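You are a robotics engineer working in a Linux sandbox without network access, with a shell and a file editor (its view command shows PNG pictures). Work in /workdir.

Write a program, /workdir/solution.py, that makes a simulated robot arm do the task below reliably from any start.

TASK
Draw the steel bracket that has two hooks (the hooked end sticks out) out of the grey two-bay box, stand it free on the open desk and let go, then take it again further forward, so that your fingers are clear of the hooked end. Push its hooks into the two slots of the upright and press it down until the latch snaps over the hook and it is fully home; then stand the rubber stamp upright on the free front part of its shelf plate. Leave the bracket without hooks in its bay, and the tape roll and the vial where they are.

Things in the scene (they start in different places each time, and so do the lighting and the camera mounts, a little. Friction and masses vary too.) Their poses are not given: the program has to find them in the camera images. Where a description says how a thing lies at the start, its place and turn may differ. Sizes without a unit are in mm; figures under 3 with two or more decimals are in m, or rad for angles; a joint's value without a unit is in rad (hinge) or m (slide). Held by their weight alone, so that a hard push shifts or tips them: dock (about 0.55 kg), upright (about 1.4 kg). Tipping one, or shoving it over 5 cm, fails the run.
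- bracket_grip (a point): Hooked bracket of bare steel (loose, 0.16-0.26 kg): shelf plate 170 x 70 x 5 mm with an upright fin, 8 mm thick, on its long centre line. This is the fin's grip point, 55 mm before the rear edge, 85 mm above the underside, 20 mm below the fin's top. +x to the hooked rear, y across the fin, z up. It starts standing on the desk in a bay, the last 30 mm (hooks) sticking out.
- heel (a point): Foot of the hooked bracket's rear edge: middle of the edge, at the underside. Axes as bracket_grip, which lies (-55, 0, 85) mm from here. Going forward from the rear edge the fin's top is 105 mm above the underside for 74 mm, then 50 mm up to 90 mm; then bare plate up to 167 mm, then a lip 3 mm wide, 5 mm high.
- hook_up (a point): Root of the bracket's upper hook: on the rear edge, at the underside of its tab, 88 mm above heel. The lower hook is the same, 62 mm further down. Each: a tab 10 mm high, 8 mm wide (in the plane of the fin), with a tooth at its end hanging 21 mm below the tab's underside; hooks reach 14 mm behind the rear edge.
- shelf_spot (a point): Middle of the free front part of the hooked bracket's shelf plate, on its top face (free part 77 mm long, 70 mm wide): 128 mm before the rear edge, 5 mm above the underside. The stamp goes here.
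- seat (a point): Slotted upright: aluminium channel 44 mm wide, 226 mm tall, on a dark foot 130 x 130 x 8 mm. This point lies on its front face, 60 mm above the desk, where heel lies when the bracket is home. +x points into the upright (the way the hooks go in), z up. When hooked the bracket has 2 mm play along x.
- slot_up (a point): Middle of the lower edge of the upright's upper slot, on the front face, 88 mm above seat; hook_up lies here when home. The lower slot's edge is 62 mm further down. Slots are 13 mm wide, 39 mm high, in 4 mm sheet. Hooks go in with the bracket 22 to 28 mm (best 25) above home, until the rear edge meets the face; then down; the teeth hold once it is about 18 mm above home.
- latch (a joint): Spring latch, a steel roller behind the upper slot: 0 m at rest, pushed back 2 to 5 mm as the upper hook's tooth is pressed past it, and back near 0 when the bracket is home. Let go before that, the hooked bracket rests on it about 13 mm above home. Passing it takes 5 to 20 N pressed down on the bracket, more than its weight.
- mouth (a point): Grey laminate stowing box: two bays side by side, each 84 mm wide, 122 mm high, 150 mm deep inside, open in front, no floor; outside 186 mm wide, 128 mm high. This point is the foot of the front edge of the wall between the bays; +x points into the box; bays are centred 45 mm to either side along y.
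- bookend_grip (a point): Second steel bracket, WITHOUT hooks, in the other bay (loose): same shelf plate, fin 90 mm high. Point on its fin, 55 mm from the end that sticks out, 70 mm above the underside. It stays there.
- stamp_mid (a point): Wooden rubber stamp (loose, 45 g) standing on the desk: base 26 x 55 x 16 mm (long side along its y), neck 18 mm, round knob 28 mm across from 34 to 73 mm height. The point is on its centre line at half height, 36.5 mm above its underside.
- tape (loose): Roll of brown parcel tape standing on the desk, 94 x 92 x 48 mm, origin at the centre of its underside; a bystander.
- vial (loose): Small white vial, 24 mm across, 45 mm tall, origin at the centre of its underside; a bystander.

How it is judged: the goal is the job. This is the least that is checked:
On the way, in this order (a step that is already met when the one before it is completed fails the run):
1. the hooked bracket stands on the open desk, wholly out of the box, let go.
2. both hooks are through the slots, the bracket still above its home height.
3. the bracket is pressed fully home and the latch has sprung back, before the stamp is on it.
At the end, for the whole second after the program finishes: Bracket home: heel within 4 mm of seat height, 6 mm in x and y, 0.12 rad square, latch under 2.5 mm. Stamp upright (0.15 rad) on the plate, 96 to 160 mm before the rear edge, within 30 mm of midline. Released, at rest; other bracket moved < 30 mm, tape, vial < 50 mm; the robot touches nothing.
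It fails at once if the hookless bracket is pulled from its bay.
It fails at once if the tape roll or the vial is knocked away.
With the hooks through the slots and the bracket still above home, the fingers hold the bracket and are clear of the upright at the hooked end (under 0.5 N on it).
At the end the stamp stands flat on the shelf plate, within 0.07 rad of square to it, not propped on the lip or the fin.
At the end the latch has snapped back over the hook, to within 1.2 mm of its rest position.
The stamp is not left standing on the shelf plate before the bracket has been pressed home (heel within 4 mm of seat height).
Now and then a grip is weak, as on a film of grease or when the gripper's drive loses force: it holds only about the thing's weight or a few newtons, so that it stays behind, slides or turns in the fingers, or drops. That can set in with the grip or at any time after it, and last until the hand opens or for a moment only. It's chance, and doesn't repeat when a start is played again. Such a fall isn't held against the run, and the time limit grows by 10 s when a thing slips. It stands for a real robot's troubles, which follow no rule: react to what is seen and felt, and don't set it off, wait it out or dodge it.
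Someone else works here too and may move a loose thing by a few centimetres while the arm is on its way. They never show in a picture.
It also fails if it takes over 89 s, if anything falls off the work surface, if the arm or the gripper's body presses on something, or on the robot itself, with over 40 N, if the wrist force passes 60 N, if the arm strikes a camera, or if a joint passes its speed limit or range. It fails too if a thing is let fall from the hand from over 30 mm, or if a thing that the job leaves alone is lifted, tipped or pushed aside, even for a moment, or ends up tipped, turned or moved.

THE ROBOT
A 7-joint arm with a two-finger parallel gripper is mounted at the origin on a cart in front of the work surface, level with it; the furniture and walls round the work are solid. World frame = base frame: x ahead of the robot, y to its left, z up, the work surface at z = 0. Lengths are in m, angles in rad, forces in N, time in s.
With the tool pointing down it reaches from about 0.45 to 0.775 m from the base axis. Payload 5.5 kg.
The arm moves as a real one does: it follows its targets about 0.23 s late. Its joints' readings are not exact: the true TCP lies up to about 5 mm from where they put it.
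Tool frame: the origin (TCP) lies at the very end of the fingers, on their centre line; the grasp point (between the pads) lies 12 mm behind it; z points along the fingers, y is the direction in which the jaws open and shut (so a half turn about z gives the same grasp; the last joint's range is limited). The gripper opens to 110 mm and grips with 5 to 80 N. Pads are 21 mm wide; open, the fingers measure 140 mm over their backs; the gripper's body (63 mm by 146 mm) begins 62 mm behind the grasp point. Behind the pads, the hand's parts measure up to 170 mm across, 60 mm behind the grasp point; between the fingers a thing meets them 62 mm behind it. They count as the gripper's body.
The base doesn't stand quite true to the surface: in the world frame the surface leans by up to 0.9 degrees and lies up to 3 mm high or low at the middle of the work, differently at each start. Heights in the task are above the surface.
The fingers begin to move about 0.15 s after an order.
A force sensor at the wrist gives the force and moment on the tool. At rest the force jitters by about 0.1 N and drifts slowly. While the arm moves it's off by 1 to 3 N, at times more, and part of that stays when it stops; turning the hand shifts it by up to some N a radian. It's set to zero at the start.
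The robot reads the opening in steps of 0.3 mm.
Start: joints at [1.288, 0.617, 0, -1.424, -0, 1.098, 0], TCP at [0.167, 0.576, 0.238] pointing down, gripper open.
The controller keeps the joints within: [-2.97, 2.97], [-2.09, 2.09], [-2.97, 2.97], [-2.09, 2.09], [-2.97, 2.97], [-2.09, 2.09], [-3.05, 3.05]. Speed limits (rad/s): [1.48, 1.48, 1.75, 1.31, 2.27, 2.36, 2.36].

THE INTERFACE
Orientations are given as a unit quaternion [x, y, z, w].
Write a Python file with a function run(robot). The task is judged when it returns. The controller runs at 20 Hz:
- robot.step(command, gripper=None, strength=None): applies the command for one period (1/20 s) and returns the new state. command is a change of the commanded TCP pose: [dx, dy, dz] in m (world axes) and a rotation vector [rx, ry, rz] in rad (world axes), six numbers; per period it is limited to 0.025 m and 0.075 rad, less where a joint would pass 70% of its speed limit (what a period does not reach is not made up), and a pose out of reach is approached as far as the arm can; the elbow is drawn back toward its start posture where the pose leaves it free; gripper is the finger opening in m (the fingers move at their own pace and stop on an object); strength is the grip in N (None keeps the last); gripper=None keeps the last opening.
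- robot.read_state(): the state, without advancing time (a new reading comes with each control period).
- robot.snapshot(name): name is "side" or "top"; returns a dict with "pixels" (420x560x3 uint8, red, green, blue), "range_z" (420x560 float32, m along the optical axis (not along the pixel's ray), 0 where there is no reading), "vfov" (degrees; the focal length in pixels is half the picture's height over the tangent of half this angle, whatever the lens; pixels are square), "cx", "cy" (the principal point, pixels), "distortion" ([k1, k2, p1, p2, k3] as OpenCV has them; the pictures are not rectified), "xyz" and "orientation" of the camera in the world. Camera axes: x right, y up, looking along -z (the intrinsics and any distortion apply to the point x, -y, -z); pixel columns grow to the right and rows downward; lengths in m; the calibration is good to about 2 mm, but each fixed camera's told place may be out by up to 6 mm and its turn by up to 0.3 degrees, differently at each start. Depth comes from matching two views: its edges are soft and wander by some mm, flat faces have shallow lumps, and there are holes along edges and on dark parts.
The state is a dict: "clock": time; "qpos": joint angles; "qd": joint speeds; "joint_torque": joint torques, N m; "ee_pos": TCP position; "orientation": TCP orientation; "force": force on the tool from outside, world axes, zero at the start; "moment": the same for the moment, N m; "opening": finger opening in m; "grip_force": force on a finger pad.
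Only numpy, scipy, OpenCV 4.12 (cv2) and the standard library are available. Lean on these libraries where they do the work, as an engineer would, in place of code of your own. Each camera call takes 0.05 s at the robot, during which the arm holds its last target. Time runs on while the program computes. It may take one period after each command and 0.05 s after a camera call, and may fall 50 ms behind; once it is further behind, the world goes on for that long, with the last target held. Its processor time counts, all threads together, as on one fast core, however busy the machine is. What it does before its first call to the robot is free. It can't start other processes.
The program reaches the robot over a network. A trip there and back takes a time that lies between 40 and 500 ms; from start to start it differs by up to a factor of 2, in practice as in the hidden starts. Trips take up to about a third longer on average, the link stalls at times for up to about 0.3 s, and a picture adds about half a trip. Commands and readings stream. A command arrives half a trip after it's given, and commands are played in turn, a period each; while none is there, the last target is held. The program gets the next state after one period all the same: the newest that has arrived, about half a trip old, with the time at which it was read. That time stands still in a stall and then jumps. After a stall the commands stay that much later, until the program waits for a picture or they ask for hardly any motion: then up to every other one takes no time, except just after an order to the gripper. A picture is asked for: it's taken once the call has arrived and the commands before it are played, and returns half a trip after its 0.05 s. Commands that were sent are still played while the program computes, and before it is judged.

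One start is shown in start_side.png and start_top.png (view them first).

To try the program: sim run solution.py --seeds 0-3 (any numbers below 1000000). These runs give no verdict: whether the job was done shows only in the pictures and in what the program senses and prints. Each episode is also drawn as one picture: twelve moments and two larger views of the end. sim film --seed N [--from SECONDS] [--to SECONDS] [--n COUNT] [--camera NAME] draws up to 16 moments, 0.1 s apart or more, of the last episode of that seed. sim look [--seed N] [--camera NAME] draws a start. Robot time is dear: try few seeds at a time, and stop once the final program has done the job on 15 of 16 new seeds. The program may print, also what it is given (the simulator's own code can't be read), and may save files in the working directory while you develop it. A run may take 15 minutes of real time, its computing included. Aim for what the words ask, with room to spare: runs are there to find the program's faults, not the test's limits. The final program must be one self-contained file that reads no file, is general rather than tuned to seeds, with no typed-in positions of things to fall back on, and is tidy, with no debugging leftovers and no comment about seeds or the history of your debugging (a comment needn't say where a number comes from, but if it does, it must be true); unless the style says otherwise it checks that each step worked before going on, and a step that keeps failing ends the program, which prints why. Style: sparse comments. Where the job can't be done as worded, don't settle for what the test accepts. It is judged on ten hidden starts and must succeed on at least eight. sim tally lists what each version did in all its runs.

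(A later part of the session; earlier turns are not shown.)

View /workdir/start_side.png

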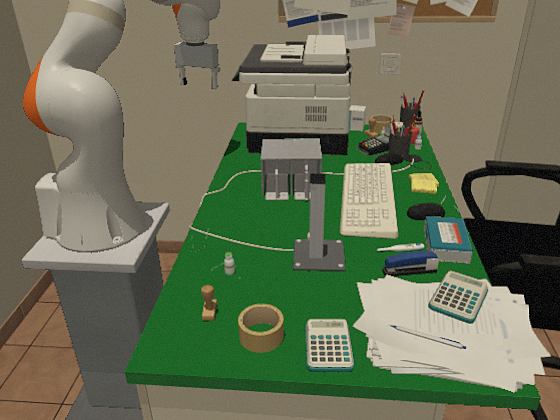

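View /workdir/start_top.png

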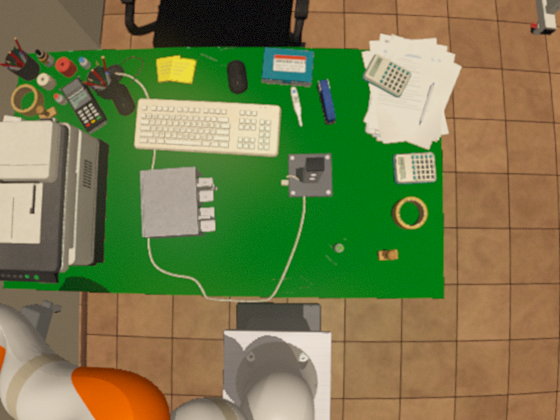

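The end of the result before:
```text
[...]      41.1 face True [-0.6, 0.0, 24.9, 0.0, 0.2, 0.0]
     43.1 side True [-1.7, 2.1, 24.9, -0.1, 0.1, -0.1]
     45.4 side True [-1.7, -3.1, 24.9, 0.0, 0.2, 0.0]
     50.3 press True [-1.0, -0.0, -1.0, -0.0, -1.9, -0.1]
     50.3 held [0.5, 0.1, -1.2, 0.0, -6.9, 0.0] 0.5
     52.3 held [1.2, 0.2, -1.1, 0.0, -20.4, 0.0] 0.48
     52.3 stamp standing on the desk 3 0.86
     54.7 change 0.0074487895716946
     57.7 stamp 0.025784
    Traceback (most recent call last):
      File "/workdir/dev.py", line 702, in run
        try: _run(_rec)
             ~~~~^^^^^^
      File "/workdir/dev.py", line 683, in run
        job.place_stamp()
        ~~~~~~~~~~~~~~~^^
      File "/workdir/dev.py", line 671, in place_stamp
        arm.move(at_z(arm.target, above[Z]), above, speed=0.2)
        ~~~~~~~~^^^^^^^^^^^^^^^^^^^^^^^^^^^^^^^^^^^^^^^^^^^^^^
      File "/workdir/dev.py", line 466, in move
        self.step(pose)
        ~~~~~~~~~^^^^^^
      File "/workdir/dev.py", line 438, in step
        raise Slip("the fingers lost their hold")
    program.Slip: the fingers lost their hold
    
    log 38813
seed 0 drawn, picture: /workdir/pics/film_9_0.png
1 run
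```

View /workdir/pics/film_9_0.png

```bash
cd /workdir; cat > pl.py <<'E'
import pickle,sys,numpy as np
def L(tag): return pickle.load(open('data/r%s.pkl'%tag,'rb'))
if __name__=='__main__':
    st,sh,no=L(sys.argv[1]);a,b=map(float,sys.argv[2:4]);ev=int(sys.argv[4]) if len(sys.argv)>4 else 1
    cmd=st[0][2]['ee_pos']+np.cumsum([s[0][:3] for s in st],0)
    np.set_printoptions(suppress=True,linewidth=200,precision=1,floatmode='fixed')
    for i,(c,g,s) in enumerate(st):
        if a<=s['clock']<=b and (i%ev==0 or g is not None): print('%.2f'%s['clock'],s['ee_pos']*1e3,(cmd[i]-s['ee_pos'])*1e3,'F',s['force'],'M',s['moment']*100,'%.1f %.1f qd %.3f'%(s['opening']*1e3,s['grip_force'],abs(s['qd']).max()),g if g is not None else '')
E
python3 pl.py 38813 36.5 51.5 2; echo; python3 pl.py 38813 56.5 60
```

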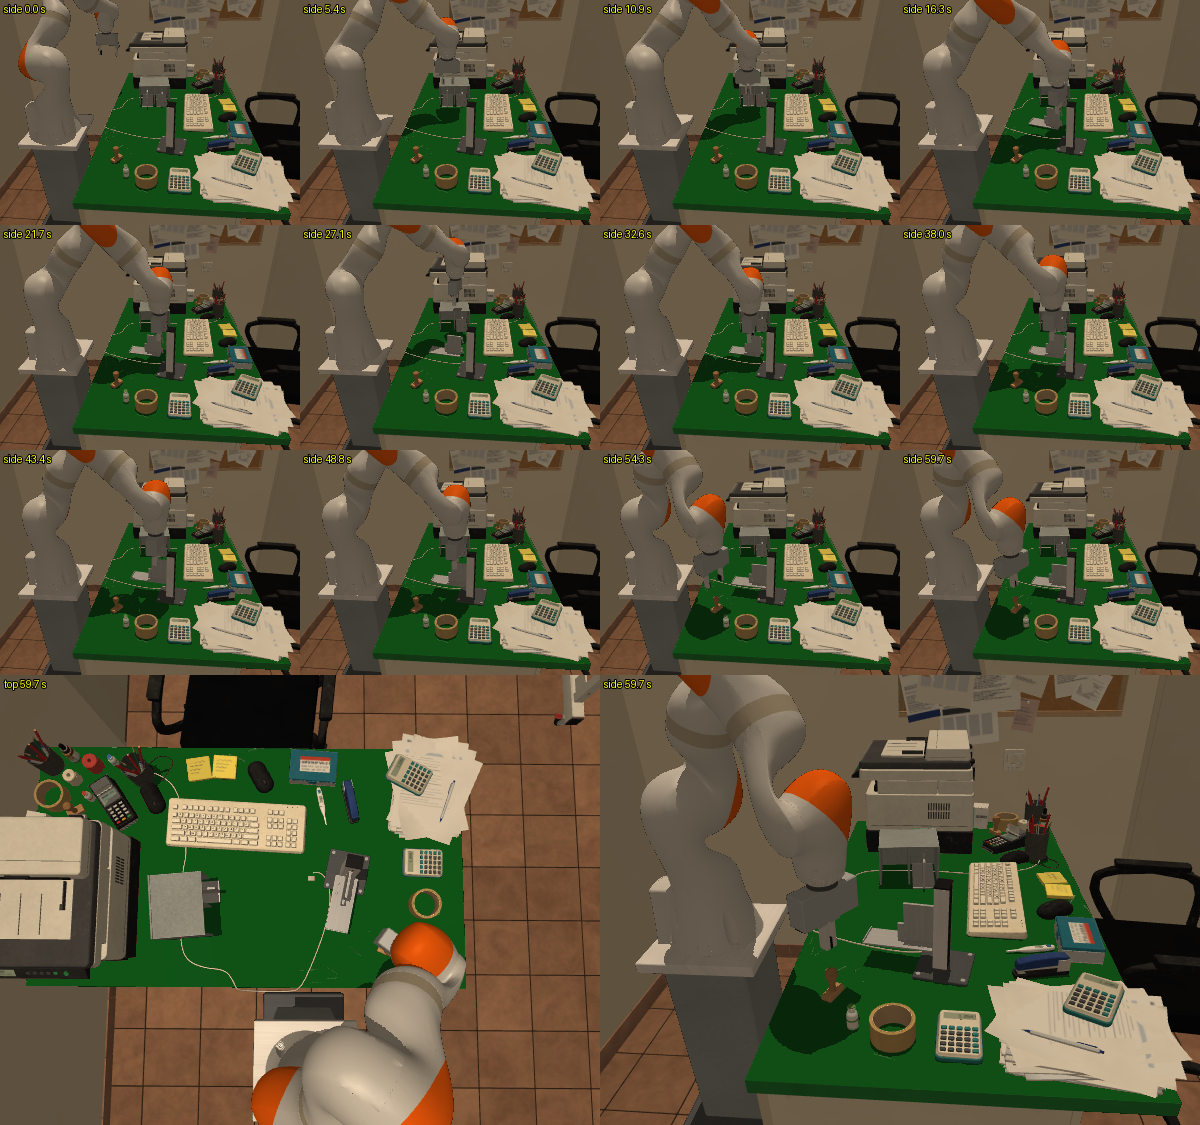

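```text
36.52 [ 510.9 -109.4  164.9] [ 1.3 -1.3  0.1] F [ 1.8 -1.9 -2.5] M [-7.6 -5.2  1.2] 7.6 80.0 qd 0.040 
36.62 [ 511.6 -110.1  164.9] [ 0.6 -0.6  0.1] F [ 1.1 -1.4 -2.1] M [-6.6 -5.0  1.8] 7.6 80.0 qd 0.017 
36.72 [ 511.9 -110.4  164.9] [ 0.3 -0.2  0.1] F [ 1.0 -1.6 -2.3] M [-6.0 -4.0  1.2] 7.6 80.0 qd 0.009 
36.96 [ 512.1 -110.6  164.9] [ 0.1 -0.0  0.1] F [ 1.1 -1.4 -2.1] M [-5.6 -3.0  1.7] 7.6 80.0 qd 0.005 
37.06 [ 512.1 -110.7  164.9] [ 0.5 -0.1  0.1] F [ 1.2 -1.4 -2.2] M [-6.1 -3.4  1.5] 7.6 80.0 qd 0.004 
37.16 [ 512.2 -110.7  164.9] [ 1.2 -0.2  0.1] F [ 1.0 -1.5 -2.1] M [-5.6 -3.7  1.4] 7.6 80.0 qd 0.004 
37.26 [ 512.4 -110.7  164.9] [ 1.8 -0.4  0.1] F [ 1.0 -1.7 -2.0] M [-6.3 -3.3  2.2] 7.6 80.0 qd 0.013 
37.36 [ 512.9 -110.8  164.9] [ 2.0 -0.4  0.1] F [ 1.3 -1.7 -2.0] M [-6.9 -3.9  2.1] 7.6 80.0 qd 0.020 
37.46 [ 513.6 -111.0  164.9] [ 2.2 -0.4  0.1] F [ 1.2 -1.9 -2.2] M [-7.0 -5.2  1.5] 7.6 80.0 qd 0.022 
37.56 [ 514.3 -111.1  164.9] [ 2.2 -0.4  0.1] F [ 1.3 -1.8 -2.3] M [-6.7 -3.8  1.8] 7.6 80.0 qd 0.024 
37.66 [ 515.1 -111.3  164.9] [ 2.2 -0.4  0.1] F [ 1.0 -2.0 -2.1] M [-7.1 -3.7  1.5] 7.6 80.0 qd 0.025 
37.76 [ 515.9 -111.4  164.9] [ 2.2 -0.5  0.1] F [ 1.0 -1.9 -2.0] M [-6.8 -3.8  1.5] 7.6 80.0 qd 0.024 
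37.86 [ 516.6 -111.6  164.9] [ 2.2 -0.4  0.1] F [ 0.9 -1.8 -2.0] M [-6.6 -3.1  1.4] 7.6 80.0 qd 0.026 
37.96 [ 517.4 -111.7  164.9] [ 2.3 -0.4  0.1] F [ 1.3 -1.7 -2.1] M [-6.5 -4.1  2.4] 7.6 80.0 qd 0.025 
38.06 [ 518.2 -111.9  164.9] [ 2.3 -0.4  0.1] F [ 1.0 -1.4 -2.3] M [-6.0 -3.4  1.7] 7.6 80.0 qd 0.024 
38.16 [ 519.0 -112.0  164.9] [ 2.3 -0.4  0.1] F [ 1.0 -1.8 -2.3] M [-6.9 -4.6  1.5] 7.6 80.0 qd 0.026 
38.26 [ 519.8 -112.2  164.9] [ 2.3 -0.4  0.1] F [ 1.2 -1.8 -2.3] M [-6.7 -5.4  1.8] 7.6 80.0 qd 0.025 
38.36 [ 520.6 -112.3  164.9] [ 2.2 -0.4  0.1] F [ 1.4 -1.8 -2.1] M [-6.1 -5.0  2.3] 7.6 80.0 qd 0.025 
38.46 [ 521.3 -112.5  164.9] [ 1.7 -0.3  0.1] F [ 1.5 -1.8 -2.1] M [-6.4 -4.9  1.8] 7.6 80.0 qd 0.025 
38.56 [ 522.1 -112.6  164.9] [ 1.0 -0.2  0.1] F [ 1.4 -1.7 -2.2] M [-6.2 -5.5  1.8] 7.6 80.0 qd 0.019 
38.65 [ 522.5 -112.7  164.9] [ 0.5 -0.1  0.1] F [ 1.3 -1.5 -2.5] M [-6.3 -5.0  1.7] 7.6 80.0 qd 0.011 
38.76 [ 522.8 -112.8  164.9] [ 0.2 -0.1  0.1] F [ 1.5 -1.6 -2.2] M [-6.4 -4.6  1.8] 7.6 80.0 qd 0.005 
38.86 [ 522.9 -112.8  164.9] [ 0.1 -0.0  0.1] F [ 1.2 -1.6 -2.3] M [-6.6 -4.6  1.7] 7.6 80.0 qd 0.004 
38.96 [ 522.9 -112.8  164.9] [ 0.2 -0.0  0.1] F [ 1.5 -1.5 -2.3] M [-5.9 -4.8  1.6] 7.6 80.0 qd 0.004 
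39.05 [ 522.9 -112.8  164.9] [ 0.7 -0.1  0.1] F [ 1.4 -1.5 -2.3] M [-5.5 -3.9  1.7] 7.6 80.0 qd 0.003 
39.16 [ 523.0 -112.8  164.9] [ 1.2 -0.2  0.1] F [ 1.2 -1.4 -2.4] M [-5.4 -4.3  1.9] 7.6 80.0 qd 0.006 
39.26 [ 523.3 -112.9  164.9] [ 1.5 -0.3  0.1] F [ 1.2 -1.5 -2.6] M [-5.4 -3.5  1.4] 7.6 80.0 qd 0.013 
39.36 [ 523.8 -113.0  164.9] [ 1.6 -0.3  0.1] F [ 1.1 -1.3 -2.3] M [-5.0 -4.7  1.8] 7.6 80.0 qd 0.017 
39.46 [ 524.3 -113.1  164.9] [ 1.7 -0.3  0.1] F [ 1.1 -1.4 -2.1] M [-6.1 -3.8  2.4] 7.6 80.0 qd 0.018 
39.55 [ 524.8 -113.2  164.9] [ 1.7 -0.3  0.1] F [ 1.2 -1.4 -2.5] M [-5.1 -4.8  2.2] 7.6 80.0 qd 0.018 
39.66 [ 525.4 -113.3  164.8] [ 1.7 -0.3  0.1] F [ 1.2 -1.3 -2.1] M [-4.9 -4.0  2.3] 7.6 80.0 qd 0.018 
39.76 [ 526.0 -113.4  164.8] [ 1.7 -0.3  0.1] F [ 1.1 -1.7 -2.1] M [-5.8 -3.7  0.9] 7.6 80.0 qd 0.019 
39.86 [ 526.6 -113.5  164.8] [ 1.7 -0.3  0.1] F [ 1.2 -1.3 -2.1] M [-5.7 -5.1  1.5] 7.6 80.0 qd 0.018 
39.96 [ 527.2 -113.6  164.8] [ 1.7 -0.3  0.1] F [ 1.0 -1.3 -2.2] M [-5.1 -4.0  1.2] 7.6 80.0 qd 0.020 
40.06 [ 527.8 -113.8  164.8] [ 1.7 -0.3  0.1] F [ 1.1 -1.3 -2.4] M [-5.2 -4.1  1.6] 7.6 80.0 qd 0.020 
40.15 [ 528.3 -113.9  164.8] [ 1.8 -0.4  0.1] F [ 1.0 -1.5 -2.5] M [-5.0 -4.4  2.1] 7.6 80.0 qd 0.019 
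40.26 [ 528.9 -114.0  164.8] [ 1.7 -0.3  0.1] F [ 1.1 -1.5 -2.2] M [-6.3 -4.0  2.1] 7.6 80.0 qd 0.020 
40.36 [ 529.5 -114.1  164.8] [ 1.7 -0.3  0.1] F [ 1.3 -1.5 -2.3] M [-6.0 -3.5  2.0] 7.6 80.0 qd 0.019 
40.46 [ 530.1 -114.2  164.8] [ 1.7 -0.3  0.1] F [ 1.3 -1.2 -2.3] M [-5.4 -3.9  1.8] 7.6 80.0 qd 0.018 
40.56 [ 530.7 -114.4  164.8] [ 1.7 -0.3  0.1] F [ 1.3 -1.4 -2.2] M [-4.8 -4.0  1.4] 7.6 80.0 qd 0.020 
40.65 [ 531.1 -114.4  164.8] [ 1.9 -0.4  0.1] F [-1.8 -0.8 -1.6] M [ 7.4 62.8 -0.3] 7.6 80.0 qd 0.018 
40.76 [ 531.6 -114.6  164.7] [-0.6  0.1  0.2] F [-1.5 -0.9 -1.7] M [ 3.7 54.5  0.1] 7.6 80.0 qd 0.020 
40.86 [ 531.9 -114.6  164.7] [-0.8  0.2  0.1] F [ 0.6 -1.2 -2.3] M [-2.5 12.6  0.2] 7.6 80.0 qd 0.011 
40.96 [ 531.6 -114.5  164.8] [-0.5  0.1  0.1] F [ 1.0 -1.4 -2.1] M [-5.6 -2.9  1.7] 7.6 80.0 qd 0.012 
41.06 [ 531.3 -114.5  164.8] [-0.2  0.0  0.1] F [ 0.9 -1.4 -2.2] M [-4.9 -2.9  1.7] 7.6 80.0 qd 0.006 
41.16 [ 531.1 -114.4  164.8] [-0.0  0.0  0.1] F [ 1.1 -1.5 -2.1] M [-5.1 -3.1  1.4] 7.6 80.0 qd 0.003 
41.26 [ 531.1 -114.4  164.8] [-0.6  0.1  0.1] F [ 1.2 -1.3 -2.2] M [-5.2 -4.4  1.5] 7.6 80.0 qd 0.002 
41.36 [ 531.0 -114.4  164.8] [-0.8  0.2  0.1] F [ 1.2 -1.3 -2.4] M [-5.4 -4.7  1.9] 7.6 80.0 qd 0.006 
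41.46 [ 530.7 -114.3  164.8] [-0.5  0.1  0.1] F [ 1.3 -1.4 -2.5] M [-5.1 -4.0  1.0] 7.6 80.0 qd 0.011 
41.56 [ 530.4 -114.3  164.8] [-0.2  0.0  0.1] F [ 1.0 -1.3 -2.1] M [-4.8 -3.2  1.8] 7.6 80.0 qd 0.006 
41.66 [ 530.3 -114.3  164.8] [-0.1  0.0  0.1] F [ 1.2 -1.1 -2.4] M [-5.1 -3.7  1.4] 7.6 80.0 qd 0.003 
41.76 [ 530.2 -114.3  164.8] [0.0 0.0 0.1] F [ 1.1 -1.1 -2.3] M [-4.7 -3.6  1.5] 7.6 80.0 qd 0.001 
41.86 [ 530.2 -114.2  164.8] [0.1 0.2 0.1] F [ 1.0 -1.3 -2.3] M [-5.4 -4.1  1.3] 7.6 80.0 qd 0.001 
41.96 [ 530.2 -114.2  164.8] [0.2 0.6 0.1] F [ 1.1 -1.4 -2.2] M [-5.6 -3.8  1.3] 7.6 80.0 qd 0.003 
42.06 [ 530.2 -114.1  164.8] [0.2 0.8 0.1] F [ 1.2 -1.4 -2.4] M [-4.7 -4.2  1.7] 7.6 80.0 qd 0.004 
42.16 [ 530.2 -113.9  164.8] [0.3 1.0 0.1] F [ 1.2 -1.5 -2.4] M [-5.1 -4.1  1.7] 7.6 80.0 qd 0.007 
42.26 [ 530.3 -113.5  164.8] [0.3 1.0 0.1] F [ 1.3 -1.4 -2.3] M [-4.9 -3.5  1.5] 7.6 80.0 qd 0.008 
42.36 [ 530.4 -113.2  164.8] [0.3 1.1 0.1] F [ 1.3 -1.7 -2.5] M [-6.4 -4.2  1.8] 7.6 80.0 qd 0.007 
42.46 [ 530.4 -112.8  164.8] [0.3 1.1 0.1] F [ 1.2 -1.7 -2.6] M [-5.6 -3.9  1.9] 7.6 80.0 qd 0.008 
42.56 [ 530.5 -112.4  164.8] [0.3 1.1 0.1] F [ 0.9 -2.2 -2.3] M [-24.8   0.4  -2.8] 7.6 80.0 qd 0.008 
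42.66 [ 530.6 -112.2  164.8] [ 0.0 -0.1  0.1] F [ 0.7 -4.3 -2.1] M [-72.3  12.5 -13.7] 7.6 80.0 qd 0.008 
42.76 [ 530.6 -111.8  164.8] [-0.0 -0.4  0.1] F [ 0.9 -3.7 -2.3] M [-61.8   5.4 -11.9] 7.6 80.0 qd 0.003 
42.85 [ 530.6 -112.0  164.8] [ 0.0 -0.3  0.1] F [ 1.1 -3.1 -2.2] M [-46.3   2.3  -8.5] 7.6 80.0 qd 0.003 
42.96 [ 530.6 -112.2  164.8] [ 0.0 -0.1  0.1] F [ 1.3 -2.3 -2.4] M [-23.9  -2.5  -2.2] 7.6 80.0 qd 0.003 
43.06 [ 530.6 -112.2  164.8] [ 0.0 -0.1  0.1] F [ 1.3 -2.0 -2.3] M [-16.3  -3.9  -0.5] 7.6 80.0 qd 0.002 
43.16 [ 530.6 -112.3  164.8] [ 0.0 -0.3  0.1] F [ 1.3 -1.8 -2.3] M [-11.8  -3.6   1.2] 7.6 80.0 qd 0.001 
43.26 [ 530.6 -112.3  164.8] [-0.3 -1.7  0.1] F [ 1.3 -1.7 -2.1] M [-8.9 -4.2  1.2] 7.6 80.0 qd 0.002 
43.36 [ 530.5 -112.5  164.8] [-0.3 -1.7  0.1] F [ 1.3 -1.2 -2.3] M [-4.3 -4.3  1.3] 7.6 80.0 qd 0.010 
43.46 [ 530.4 -113.2  164.8] [-0.1 -1.0  0.1] F [ 1.1 -1.6 -2.4] M [-6.1 -3.9  2.2] 7.6 80.0 qd 0.012 
43.56 [ 530.3 -113.8  164.8] [-0.0 -0.5  0.1] F [ 1.3 -1.4 -2.3] M [-6.8 -4.0  1.7] 7.6 80.0 qd 0.008 
43.65 [ 530.2 -114.0  164.8] [ 0.0 -0.2  0.1] F [ 1.1 -1.5 -2.3] M [-6.3 -3.8  1.1] 7.6 80.0 qd 0.005 
43.76 [ 530.2 -114.2  164.8] [ 0.0 -0.1  0.1] F [ 1.0 -1.4 -2.1] M [-5.2 -3.4  1.7] 7.6 80.0 qd 0.001 
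43.86 [ 530.2 -114.2  164.8] [ 0.0 -0.1  0.1] F [ 1.0 -1.4 -2.3] M [-4.7 -3.2  1.9] 7.6 80.0 qd 0.001 
43.88 [ 530.2 -114.2  164.8] [-0.0 -0.4  0.1] F [ 1.1 -1.6 -2.3] M [-6.1 -4.3  1.7] 7.6 80.0 qd 0.001 
44.06 [ 530.2 -114.3  164.8] [-0.1 -0.8  0.1] F [ 1.1 -1.6 -2.3] M [-5.5 -3.4  1.3] 7.6 80.0 qd 0.002 
44.16 [ 530.1 -114.3  164.8] [-0.2 -1.1  0.1] F [ 1.1 -1.4 -2.2] M [-5.6 -3.5  1.5] 7.6 80.0 qd 0.005 
44.26 [ 530.1 -114.6  164.8] [-0.2 -1.3  0.1] F [ 1.2 -1.5 -2.4] M [-6.2 -3.6  1.7] 7.6 80.0 qd 0.006 
44.36 [ 530.0 -114.9  164.8] [-0.2 -1.3  0.1] F [ 0.8 -1.5 -2.5] M [-5.7 -3.2  2.0] 7.6 80.0 qd 0.007 
44.46 [ 530.0 -115.3  164.8] [-0.2 -1.4  0.1] F [ 0.9 -1.3 -2.5] M [-6.2 -3.5  1.7] 7.6 80.0 qd 0.006 
44.56 [ 529.9 -115.6  164.8] [-0.2 -1.4  0.1] F [ 1.0 -1.5 -2.3] M [-5.8 -3.9  1.9] 7.6 80.0 qd 0.008 
44.66 [ 529.8 -116.0  164.8] [-0.2 -1.4  0.1] F [ 1.3 -1.6 -2.3] M [-6.1 -2.9  1.4] 7.6 80.0 qd 0.008 
44.76 [ 529.7 -116.4  164.8] [-0.2 -1.4  0.1] F [ 0.9 -1.6 -2.4] M [-5.4 -3.8  2.3] 7.6 80.0 qd 0.008 
44.86 [ 529.7 -116.8  164.8] [-0.2 -1.4  0.1] F [ 0.9 -1.6 -2.3] M [-5.8 -3.5  1.9] 7.6 80.0 qd 0.008 
44.96 [ 529.6 -117.1  164.8] [-0.2 -1.5  0.1] F [ 1.6  1.0 -2.3] M [ 43.2 -11.5  17.4] 7.6 80.0 qd 0.008 
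45.06 [ 529.5 -117.4  164.8] [0.1 0.3 0.1] F [ 1.3  0.5 -2.1] M [ 38.1 -10.9  15.8] 7.6 80.0 qd 0.008 
45.16 [ 529.4 -117.8  164.8] [0.2 0.7 0.1] F [ 1.4  0.3 -2.3] M [35.8 -9.6 15.2] 7.6 80.0 qd 0.005 
45.26 [ 529.5 -117.6  164.8] [0.2 0.5 0.1] F [ 1.3 -1.1 -2.4] M [ 6.1 -5.9  5.9] 7.6 80.0 qd 0.008 
45.35 [ 529.5 -117.4  164.8] [0.1 0.3 0.1] F [ 1.2 -1.8 -2.5] M [-5.9 -3.5  1.6] 7.6 80.0 qd 0.006 
45.46 [ 529.6 -117.2  164.8] [0.1 0.1 0.1] F [ 1.1 -1.7 -2.4] M [-6.1 -4.2  1.8] 7.6 80.0 qd 0.003 
45.55 [ 529.6 -117.2  164.8] [0.3 1.0 0.1] F [ 1.1 -1.8 -2.5] M [-6.6 -3.8  2.1] 7.6 80.0 qd 0.001 
45.66 [ 529.6 -117.1  164.8] [0.6 2.6 0.1] F [ 1.1 -1.9 -2.4] M [-7.6 -3.3  1.4] 7.6 80.0 qd 0.003 
45.75 [ 529.7 -116.7  164.8] [0.6 2.5 0.1] F [ 1.0 -1.7 -2.5] M [-7.6 -3.7  2.0] 7.6 80.0 qd 0.014 
45.86 [ 529.9 -115.7  164.8] [0.3 1.4 0.1] F [ 1.2 -1.6 -2.4] M [-5.2 -4.0  2.0] 7.6 80.0 qd 0.018 
45.96 [ 530.0 -114.9  164.8] [0.2 0.7 0.1] F [ 1.3 -1.4 -2.6] M [-4.0 -3.8  2.3] 7.6 80.0 qd 0.011 
46.05 [ 530.1 -114.6  164.8] [0.1 0.3 0.1] F [ 1.2 -1.6 -2.5] M [-4.8 -4.6  1.7] 7.6 80.0 qd 0.005 
46.16 [ 530.1 -114.4  164.8] [0.1 0.1 0.1] F [ 1.2 -1.5 -2.4] M [-6.3 -4.3  1.8] 7.6 80.0 qd 0.002 
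46.26 [ 530.1 -114.3  164.8] [ 0.1  0.1 -0.3] F [ 1.2 -1.7 -2.3] M [-5.7 -4.3  1.8] 7.6 80.0 qd 0.001 
46.36 [ 530.2 -114.3  164.8] [ 0.1  0.0 -1.1] F [ 1.1 -1.6 -2.4] M [-6.0 -4.2  1.7] 7.6 80.0 qd 0.001 
46.45 [ 530.2 -114.3  164.7] [ 0.1  0.0 -1.8] F [ 1.2 -1.4 -2.4] M [-6.6 -4.0  1.5] 7.6 80.0 qd 0.006 
46.56 [ 530.2 -114.2  164.2] [ 0.1  0.0 -2.1] F [ 1.3 -1.7 -2.3] M [-6.0 -3.9  2.2] 7.6 80.0 qd 0.012 
46.66 [ 530.2 -114.2  163.5] [ 0.1  0.0 -2.2] F [ 1.2 -1.5 -2.1] M [-6.7 -4.4  1.6] 7.6 80.0 qd 0.014 
46.76 [ 530.2 -114.2  162.8] [ 0.1  0.0 -2.3] F [ 1.0 -1.5 -2.2] M [-6.2 -4.4  1.7] 7.6 80.0 qd 0.016 
46.86 [ 530.2 -114.2  162.0] [ 0.1  0.0 -2.3] F [ 1.6 -1.4 -2.2] M [-6.4 -5.9  2.2] 7.6 80.0 qd 0.016 
46.96 [ 530.1 -114.2  161.3] [ 0.1  0.0 -2.4] F [ 1.2 -1.4 -2.3] M [-6.5 -3.8  1.6] 7.6 80.0 qd 0.016 
47.06 [ 530.2 -114.2  160.5] [ 0.1  0.0 -2.4] F [ 1.1 -1.5 -2.3] M [-5.6 -3.2  2.1] 7.6 80.0 qd 0.017 
47.16 [ 530.1 -114.2  159.7] [ 0.1  0.0 -2.4] F [ 1.3 -1.5 -2.0] M [-5.6 -4.2  1.5] 7.6 80.0 qd 0.016 
47.26 [ 530.1 -114.2  158.9] [ 0.1  0.0 -2.4] F [ 1.2 -1.3 -2.2] M [-5.2 -3.6  1.6] 7.6 80.0 qd 0.018 
47.35 [ 530.1 -114.2  158.1] [ 0.1  0.0 -2.4] F [ 1.2 -1.4 -2.1] M [-6.2 -2.9  1.1] 7.6 80.0 qd 0.017 
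47.46 [ 530.1 -114.2  157.3] [ 0.1  0.0 -2.4] F [ 1.1 -1.5 -2.0] M [-6.5 -3.2  1.8] 7.6 80.0 qd 0.016 
47.56 [ 530.1 -114.2  156.5] [ 0.1  0.0 -2.4] F [ 1.3 -1.6 -2.5] M [-5.9 -4.1  2.2] 7.6 80.0 qd 0.017 
47.66 [ 530.1 -114.1  155.7] [ 0.1  0.0 -2.4] F [ 1.1 -1.8 -2.4] M [-6.3 -4.2  2.0] 7.6 80.0 qd 0.016 
47.76 [ 530.1 -114.1  154.9] [ 0.1  0.0 -2.4] F [ 1.1 -1.5 -2.2] M [-6.2 -3.8  2.7] 7.6 80.0 qd 0.015 
47.86 [ 530.1 -114.1  154.1] [ 0.1  0.0 -2.4] F [ 1.2 -1.5 -1.9] M [-5.6 -0.5  1.4] 7.6 80.0 qd 0.016 
47.96 [ 530.1 -114.1  153.3] [ 0.1  0.0 -2.4] F [-1.4 -0.8  2.2] M [ 0.9 29.3  2.2] 7.6 80.0 qd 0.014 
48.06 [ 530.0 -114.1  152.5] [ 0.2 -0.0 -2.4] F [-1.1 -1.1  2.9] M [-0.3 26.5  2.6] 7.6 80.0 qd 0.019 
48.15 [ 530.0 -114.1  151.8] [ 0.2 -0.0 -2.5] F [-3.0 -1.1  3.6] M [ 3.3 44.7  2.4] 7.6 80.0 qd 0.015 
48.26 [ 530.0 -114.1  151.0] [ 0.1  0.0 -2.5] F [-2.6 -1.2  4.1] M [ 1.3 36.5  2.5] 7.6 80.0 qd 0.018 
48.36 [ 530.0 -114.1  150.2] [ 0.1  0.0 -2.5] F [-2.5 -1.1  4.0] M [ 1.9 36.5  2.1] 7.6 80.0 qd 0.017 
48.46 [ 530.0 -114.1  149.4] [ 0.1  0.0 -2.5] F [-1.9 -1.1  2.9] M [ 1.1 32.1  2.9] 7.6 80.0 qd 0.016 
48.56 [ 530.0 -114.1  148.6] [ 0.1  0.0 -2.4] F [-1.7 -1.2  2.2] M [-0.2 28.3  2.9] 7.6 80.0 qd 0.018 
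48.66 [ 530.1 -114.1  147.7] [ 0.1  0.0 -2.4] F [-0.8 -1.6  1.0] M [-0.6 21.8  2.2] 7.6 80.0 qd 0.019 
48.76 [ 530.1 -114.0  146.9] [ 0.1  0.0 -2.4] F [ 0.1 -1.4 -0.3] M [-2.7 15.1  3.3] 7.6 80.0 qd 0.016 
48.85 [ 530.1 -114.0  146.2] [ 0.1  0.0 -2.5] F [ 0.5 -1.4 -1.3] M [-3.2  8.4  2.4] 7.6 80.0 qd 0.016 
48.96 [ 530.1 -114.0  145.3] [ 0.1  0.0 -2.4] F [ 1.4 -1.6 -2.3] M [-4.4 -0.7  2.2] 7.6 80.0 qd 0.016 
49.06 [ 530.1 -114.0  144.5] [ 0.1  0.0 -2.3] F [ 1.7 -1.8 -3.0] M [-6.2 -6.0  2.1] 7.6 80.0 qd 0.017 
49.15 [ 530.1 -114.0  143.7] [ 0.1  0.0 -2.4] F [ 1.6 -1.5 -3.2] M [-7.2 -9.6  2.0] 7.6 80.0 qd 0.017 
49.26 [ 530.1 -114.0  142.8] [ 0.0  0.0 -2.3] F [ 1.6 -1.5 -3.2] M [ -7.5 -10.6   2.5] 7.6 80.0 qd 0.016 
49.36 [ 530.1 -114.0  142.1] [ 0.0  0.0 -2.4] F [ 1.5 -1.4 -1.9] M [-7.3 -8.9  1.9] 7.6 80.0 qd 0.015 
49.46 [ 530.1 -114.0  141.3] [ 0.0  0.0 -2.4] F [ 1.5 -1.7 -2.1] M [-7.4 -8.8  1.2] 7.6 80.0 qd 0.016 
49.55 [ 530.1 -114.0  140.5] [ 0.0  0.0 -2.4] F [ 1.5 -1.7 -2.2] M [-6.5 -9.3  1.5] 7.6 80.0 qd 0.016 
49.66 [ 530.2 -114.0  139.8] [-0.0  0.0 -2.4] F [-0.2 -1.3  5.3] M [ -7.5 -17.3   1.7] 7.6 80.0 qd 0.016 
49.75 [ 530.4 -114.0  139.3] [-0.3  0.1 -2.8] F [-2.0 -1.3 15.0] M [ -8.8 -30.4   3.0] 7.6 80.0 qd 0.018 
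49.86 [ 530.7 -114.1  138.8] [-0.5  0.1 -2.8] F [-6.8 -0.8 30.2] M [-8.0 11.4  5.3] 7.6 80.0 qd 0.007 
49.96 [ 530.7 -114.1  138.4] [-0.5  0.2  0.4] F [-10.7   0.1  45.5] M [12.0 82.9  6.3] 7.6 80.0 qd 0.014 
50.06 [ 530.8 -114.1  138.2] [-0.6  0.2  0.6] F [-8.9 -0.1 39.8] M [ 0.8 48.8  3.1] 7.6 80.0 qd 0.003 
50.16 [ 530.8 -114.1  138.6] [-0.7  0.2  0.2] F [-1.3 -1.6 19.7] M [-24.6 -70.9   0.2] 7.6 80.0 qd 0.005 
50.26 [ 530.8 -114.1  138.8] [-0.7  0.2 -0.1] F [ 2.0 -2.1 11.9] M [ -30.1 -106.8   -1.1] 7.6 80.0 qd 0.006 
50.52 [ 530.7 -114.1  139.1] [-0.5  0.1 -0.3] F [ 3.0 -2.3  7.2] M [-28.7 -98.9  -0.6] 7.6 80.0 qd 0.002 0.045
50.62 [ 530.7 -114.1  139.1] [-0.5  0.1 -0.3] F [ 2.9 -2.2  7.3] M [-28.1 -95.5  -1.1] 7.6 80.0 qd 0.001 
50.73 [ 530.4 -114.0  139.0] [-0.2  0.1 -0.2] F [ 0.9 -1.6  0.1] M [-5.8 -1.0  2.4] 14.7 0.0 qd 0.007 
50.73 [ 530.3 -114.0  138.9] [-0.2  0.0 -0.1] F [ 1.2 -1.5 -0.0] M [-5.5 -2.0  2.4] 16.7 0.0 qd 0.008 
50.92 [ 530.1 -114.0  138.8] [0.0 0.0 0.0] F [ 1.3 -1.9 -0.1] M [-5.7 -3.4  2.1] 44.2 0.0 qd 0.001 
51.02 [ 530.1 -114.0  138.8] [0.0 0.0 0.0] F [ 1.3 -1.7 -0.1] M [-6.2 -3.7  1.3] 44.8 0.0 qd 0.001 
51.12 [ 530.1 -114.0  138.8] [-0.0  0.0 -0.0] F [ 1.3 -1.8 -0.2] M [-6.6 -3.0  2.3] 45.1 0.0 qd 0.001 
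51.23 [ 530.1 -114.0  138.8] [ 0.0 -0.0  0.5] F [ 1.3 -1.7 -0.1] M [-5.9 -3.4  2.1] 45.1 0.0 qd 0.001 
51.33 [ 530.1 -114.0  138.8] [ 0.0 -0.1  7.2] F [ 1.2 -1.7 -0.1] M [-6.2 -3.4  2.3] 45.1 0.0 qd 0.001 
51.42 [ 530.1 -114.0  139.2] [ 0.1 -0.3 25.0] F [ 1.3 -1.6 -0.8] M [-6.0 -3.3  1.1] 45.1 0.0 qd 0.028 

56.55 [ 363.1 -248.9   73.4] [ -0.1   0.2 -14.0] F [ 1.7 -2.5 -0.3] M [-6.8 -2.8  2.2] 60.1 0.0 qd 0.114 
56.60 [ 363.1 -248.9   70.9] [ -0.1   0.2 -14.0] F [ 1.3 -2.1 -0.2] M [-7.5 -2.6  2.1] 60.1 0.0 qd 0.113 
56.65 [ 363.0 -248.8   68.4] [ -0.1   0.2 -14.0] F [ 1.2 -1.5  0.2] M [-7.4 -1.2  1.7] 60.1 0.0 qd 0.113 
56.70 [ 363.0 -248.8   65.9] [ -0.1   0.2 -13.6] F [ 1.3 -1.9  0.4] M [-6.0 -1.3  2.0] 60.1 0.0 qd 0.112 
56.75 [ 363.0 -248.8   63.4] [ -0.1   0.2 -12.2] F [ 1.4 -2.8  0.5] M [-6.9 -1.2  1.9] 60.1 0.0 qd 0.114 
56.80 [ 363.0 -248.7   60.9] [ -0.1   0.1 -10.0] F [ 0.8 -3.1 -0.1] M [-8.0 -1.5  2.3] 60.1 0.0 qd 0.112 
56.85 [ 363.0 -248.7   58.5] [-0.1  0.1 -7.6] F [ 1.0 -2.8 -0.4] M [-8.8 -1.5  2.2] 60.1 0.0 qd 0.105 
56.90 [ 363.0 -248.7   56.4] [-0.0  0.1 -5.5] F [ 1.1 -2.3  0.2] M [-8.1 -1.8  2.3] 60.1 0.0 qd 0.088 
56.95 [ 363.0 -248.6   54.7] [ 0.0  0.0 -3.8] F [ 0.5 -2.1 -0.2] M [-7.4 -1.8  2.2] 60.1 0.0 qd 0.066 
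57.00 [ 362.9 -248.6   53.5] [ 0.0  0.0 -2.6] F [ 0.3 -2.3 -0.1] M [-6.7 -1.6  2.1] 60.1 0.0 qd 0.047 
57.04 [ 362.9 -248.6   52.7] [ 0.0  0.0 -1.8] F [ 0.6 -1.8 -0.2] M [-6.8 -2.2  1.4] 60.1 0.0 qd 0.034 
57.10 [ 362.9 -248.6   52.0] [ 0.0 -0.0 -1.1] F [ 0.8 -2.2 -0.2] M [-7.7 -2.0  1.9] 60.1 0.0 qd 0.022 
57.15 [ 362.9 -248.6   51.6] [ 0.0  0.0 -0.7] F [ 0.9 -2.1 -0.0] M [-7.7 -1.7  2.4] 60.1 0.0 qd 0.014 
57.20 [ 362.9 -248.6   51.4] [ 0.0  0.0 -0.5] F [ 0.9 -2.3  0.1] M [-7.2 -2.1  2.0] 60.1 0.0 qd 0.010 
57.24 [ 362.9 -248.6   51.2] [ 0.0  0.0 -0.3] F [ 0.9 -2.3 -0.0] M [-7.1 -2.3  2.5] 60.1 0.0 qd 0.007 0.0
57.30 [ 362.9 -248.6   51.1] [ 0.0  0.0 -0.2] F [ 0.9 -2.4  0.3] M [-7.2 -1.6  1.8] 60.1 0.0 qd 0.004 
57.34 [ 362.9 -248.6   51.1] [ 0.0  0.0 -0.1] F [ 0.9 -2.5  0.0] M [-6.6 -1.8  2.4] 60.1 0.0 qd 0.004 
57.40 [ 362.9 -248.6   51.0] [ 0.0  0.0 -0.1] F [ 0.9 -2.3 -0.0] M [-7.1 -2.1  1.6] 60.1 0.0 qd 0.002 
57.45 [ 363.0 -248.6   51.0] [ 0.0 -0.0 -0.1] F [ 1.0 -2.2  0.2] M [-6.9 -3.0  2.4] 53.0 0.0 qd 0.001 
57.50 [ 363.0 -248.6   51.0] [ 0.0 -0.0 -0.0] F [ 1.0 -2.2  0.0] M [-7.4 -2.4  2.3] 37.2 0.0 qd 0.002 
57.55 [ 363.0 -248.6   51.0] [-0.0  0.0 -0.0] F [ 0.3 -3.4  2.1] M [-39.8  16.8   2.3] 25.8 15.0 qd 0.002 
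57.59 [ 363.0 -248.7   51.0] [-0.0  0.1 -0.0] F [ 0.3 -3.6  2.1] M [-42.9  17.6   2.4] 25.8 15.0 qd 0.001 
57.64 [ 363.0 -248.7   51.0] [-0.0  0.1 -0.0] F [ 0.3 -3.5  2.3] M [-43.4  18.0   2.9] 25.8 15.0 qd 0.000 
57.70 [ 363.0 -248.7   51.0] [-0.0  0.1 -0.0] F [ 0.1 -3.4  2.2] M [-42.8  18.2   2.1] 25.8 15.0 qd 0.001 
57.75 [ 363.0 -248.6   50.9] [ 0.0  0.0 -0.0] F [ 0.8 -2.2  0.1] M [-8.5  1.0  2.3] 25.5 3.5 qd 0.001 
57.79 [ 362.9 -248.6   50.9] [0.0 0.0 0.4] F [ 0.8 -2.5  0.3] M [-10.1   1.0   2.0] 25.8 1.3 qd 0.001 
57.85 [ 362.9 -248.6   50.9] [ 0.0 -0.0  2.0] F [ 0.8 -2.3  0.2] M [-10.4   0.1   2.4] 25.8 1.0 qd 0.000 
57.90 [ 362.9 -248.6   50.9] [ 0.0 -0.1  5.7] F [ 0.8 -2.5  0.0] M [-9.4  0.6  2.0] 25.8 1.0 qd 0.001 
57.95 [ 362.9 -248.6   51.0] [ 0.1 -0.1 11.9] F [ 0.9 -2.4 -0.3] M [-8.3  0.7  2.4] 25.8 1.0 qd 0.010 
58.00 [ 362.9 -248.6   51.5] [ 0.1 -0.2 19.8] F [ 1.1 -2.0 -0.6] M [-8.9 -0.1  2.0] 25.8 1.0 qd 0.035 
58.05 [ 362.9 -248.5   52.7] [ 0.1 -0.4 28.2] F [ 1.2 -2.6 -0.8] M [-8.0 -0.0  2.4] 25.8 1.0 qd 0.081 
58.10 [ 362.9 -248.6   55.1] [ 0.2 -0.5 35.8] F [ 1.1 -2.8 -1.3] M [-9.9 -0.7  2.3] 25.8 1.0 qd 0.144 
58.14 [ 362.9 -248.6   58.3] [ 0.2 -0.5 42.6] F [ 0.0 -2.3 -1.0] M [-9.8  1.5  2.1] 25.8 0.9 qd 0.203 
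58.20 [ 363.0 -248.7   64.5] [ 0.2 -0.5 46.4] F [ 0.4 -2.6 -0.9] M [-10.1   0.2   2.1] 24.9 1.0 qd 0.279 
58.25 [ 363.1 -248.9   71.3] [ 0.1 -0.5 49.6] F [ 0.6 -1.3 -0.5] M [-7.4 -1.3  1.9] 16.7 0.0 qd 0.332 
58.30 [ 363.3 -249.0   79.2] [ 0.1 -0.2 51.4] F [ 0.4 -2.2 -0.4] M [-6.6 -3.1  1.3] 5.9 0.0 qd 0.374
```

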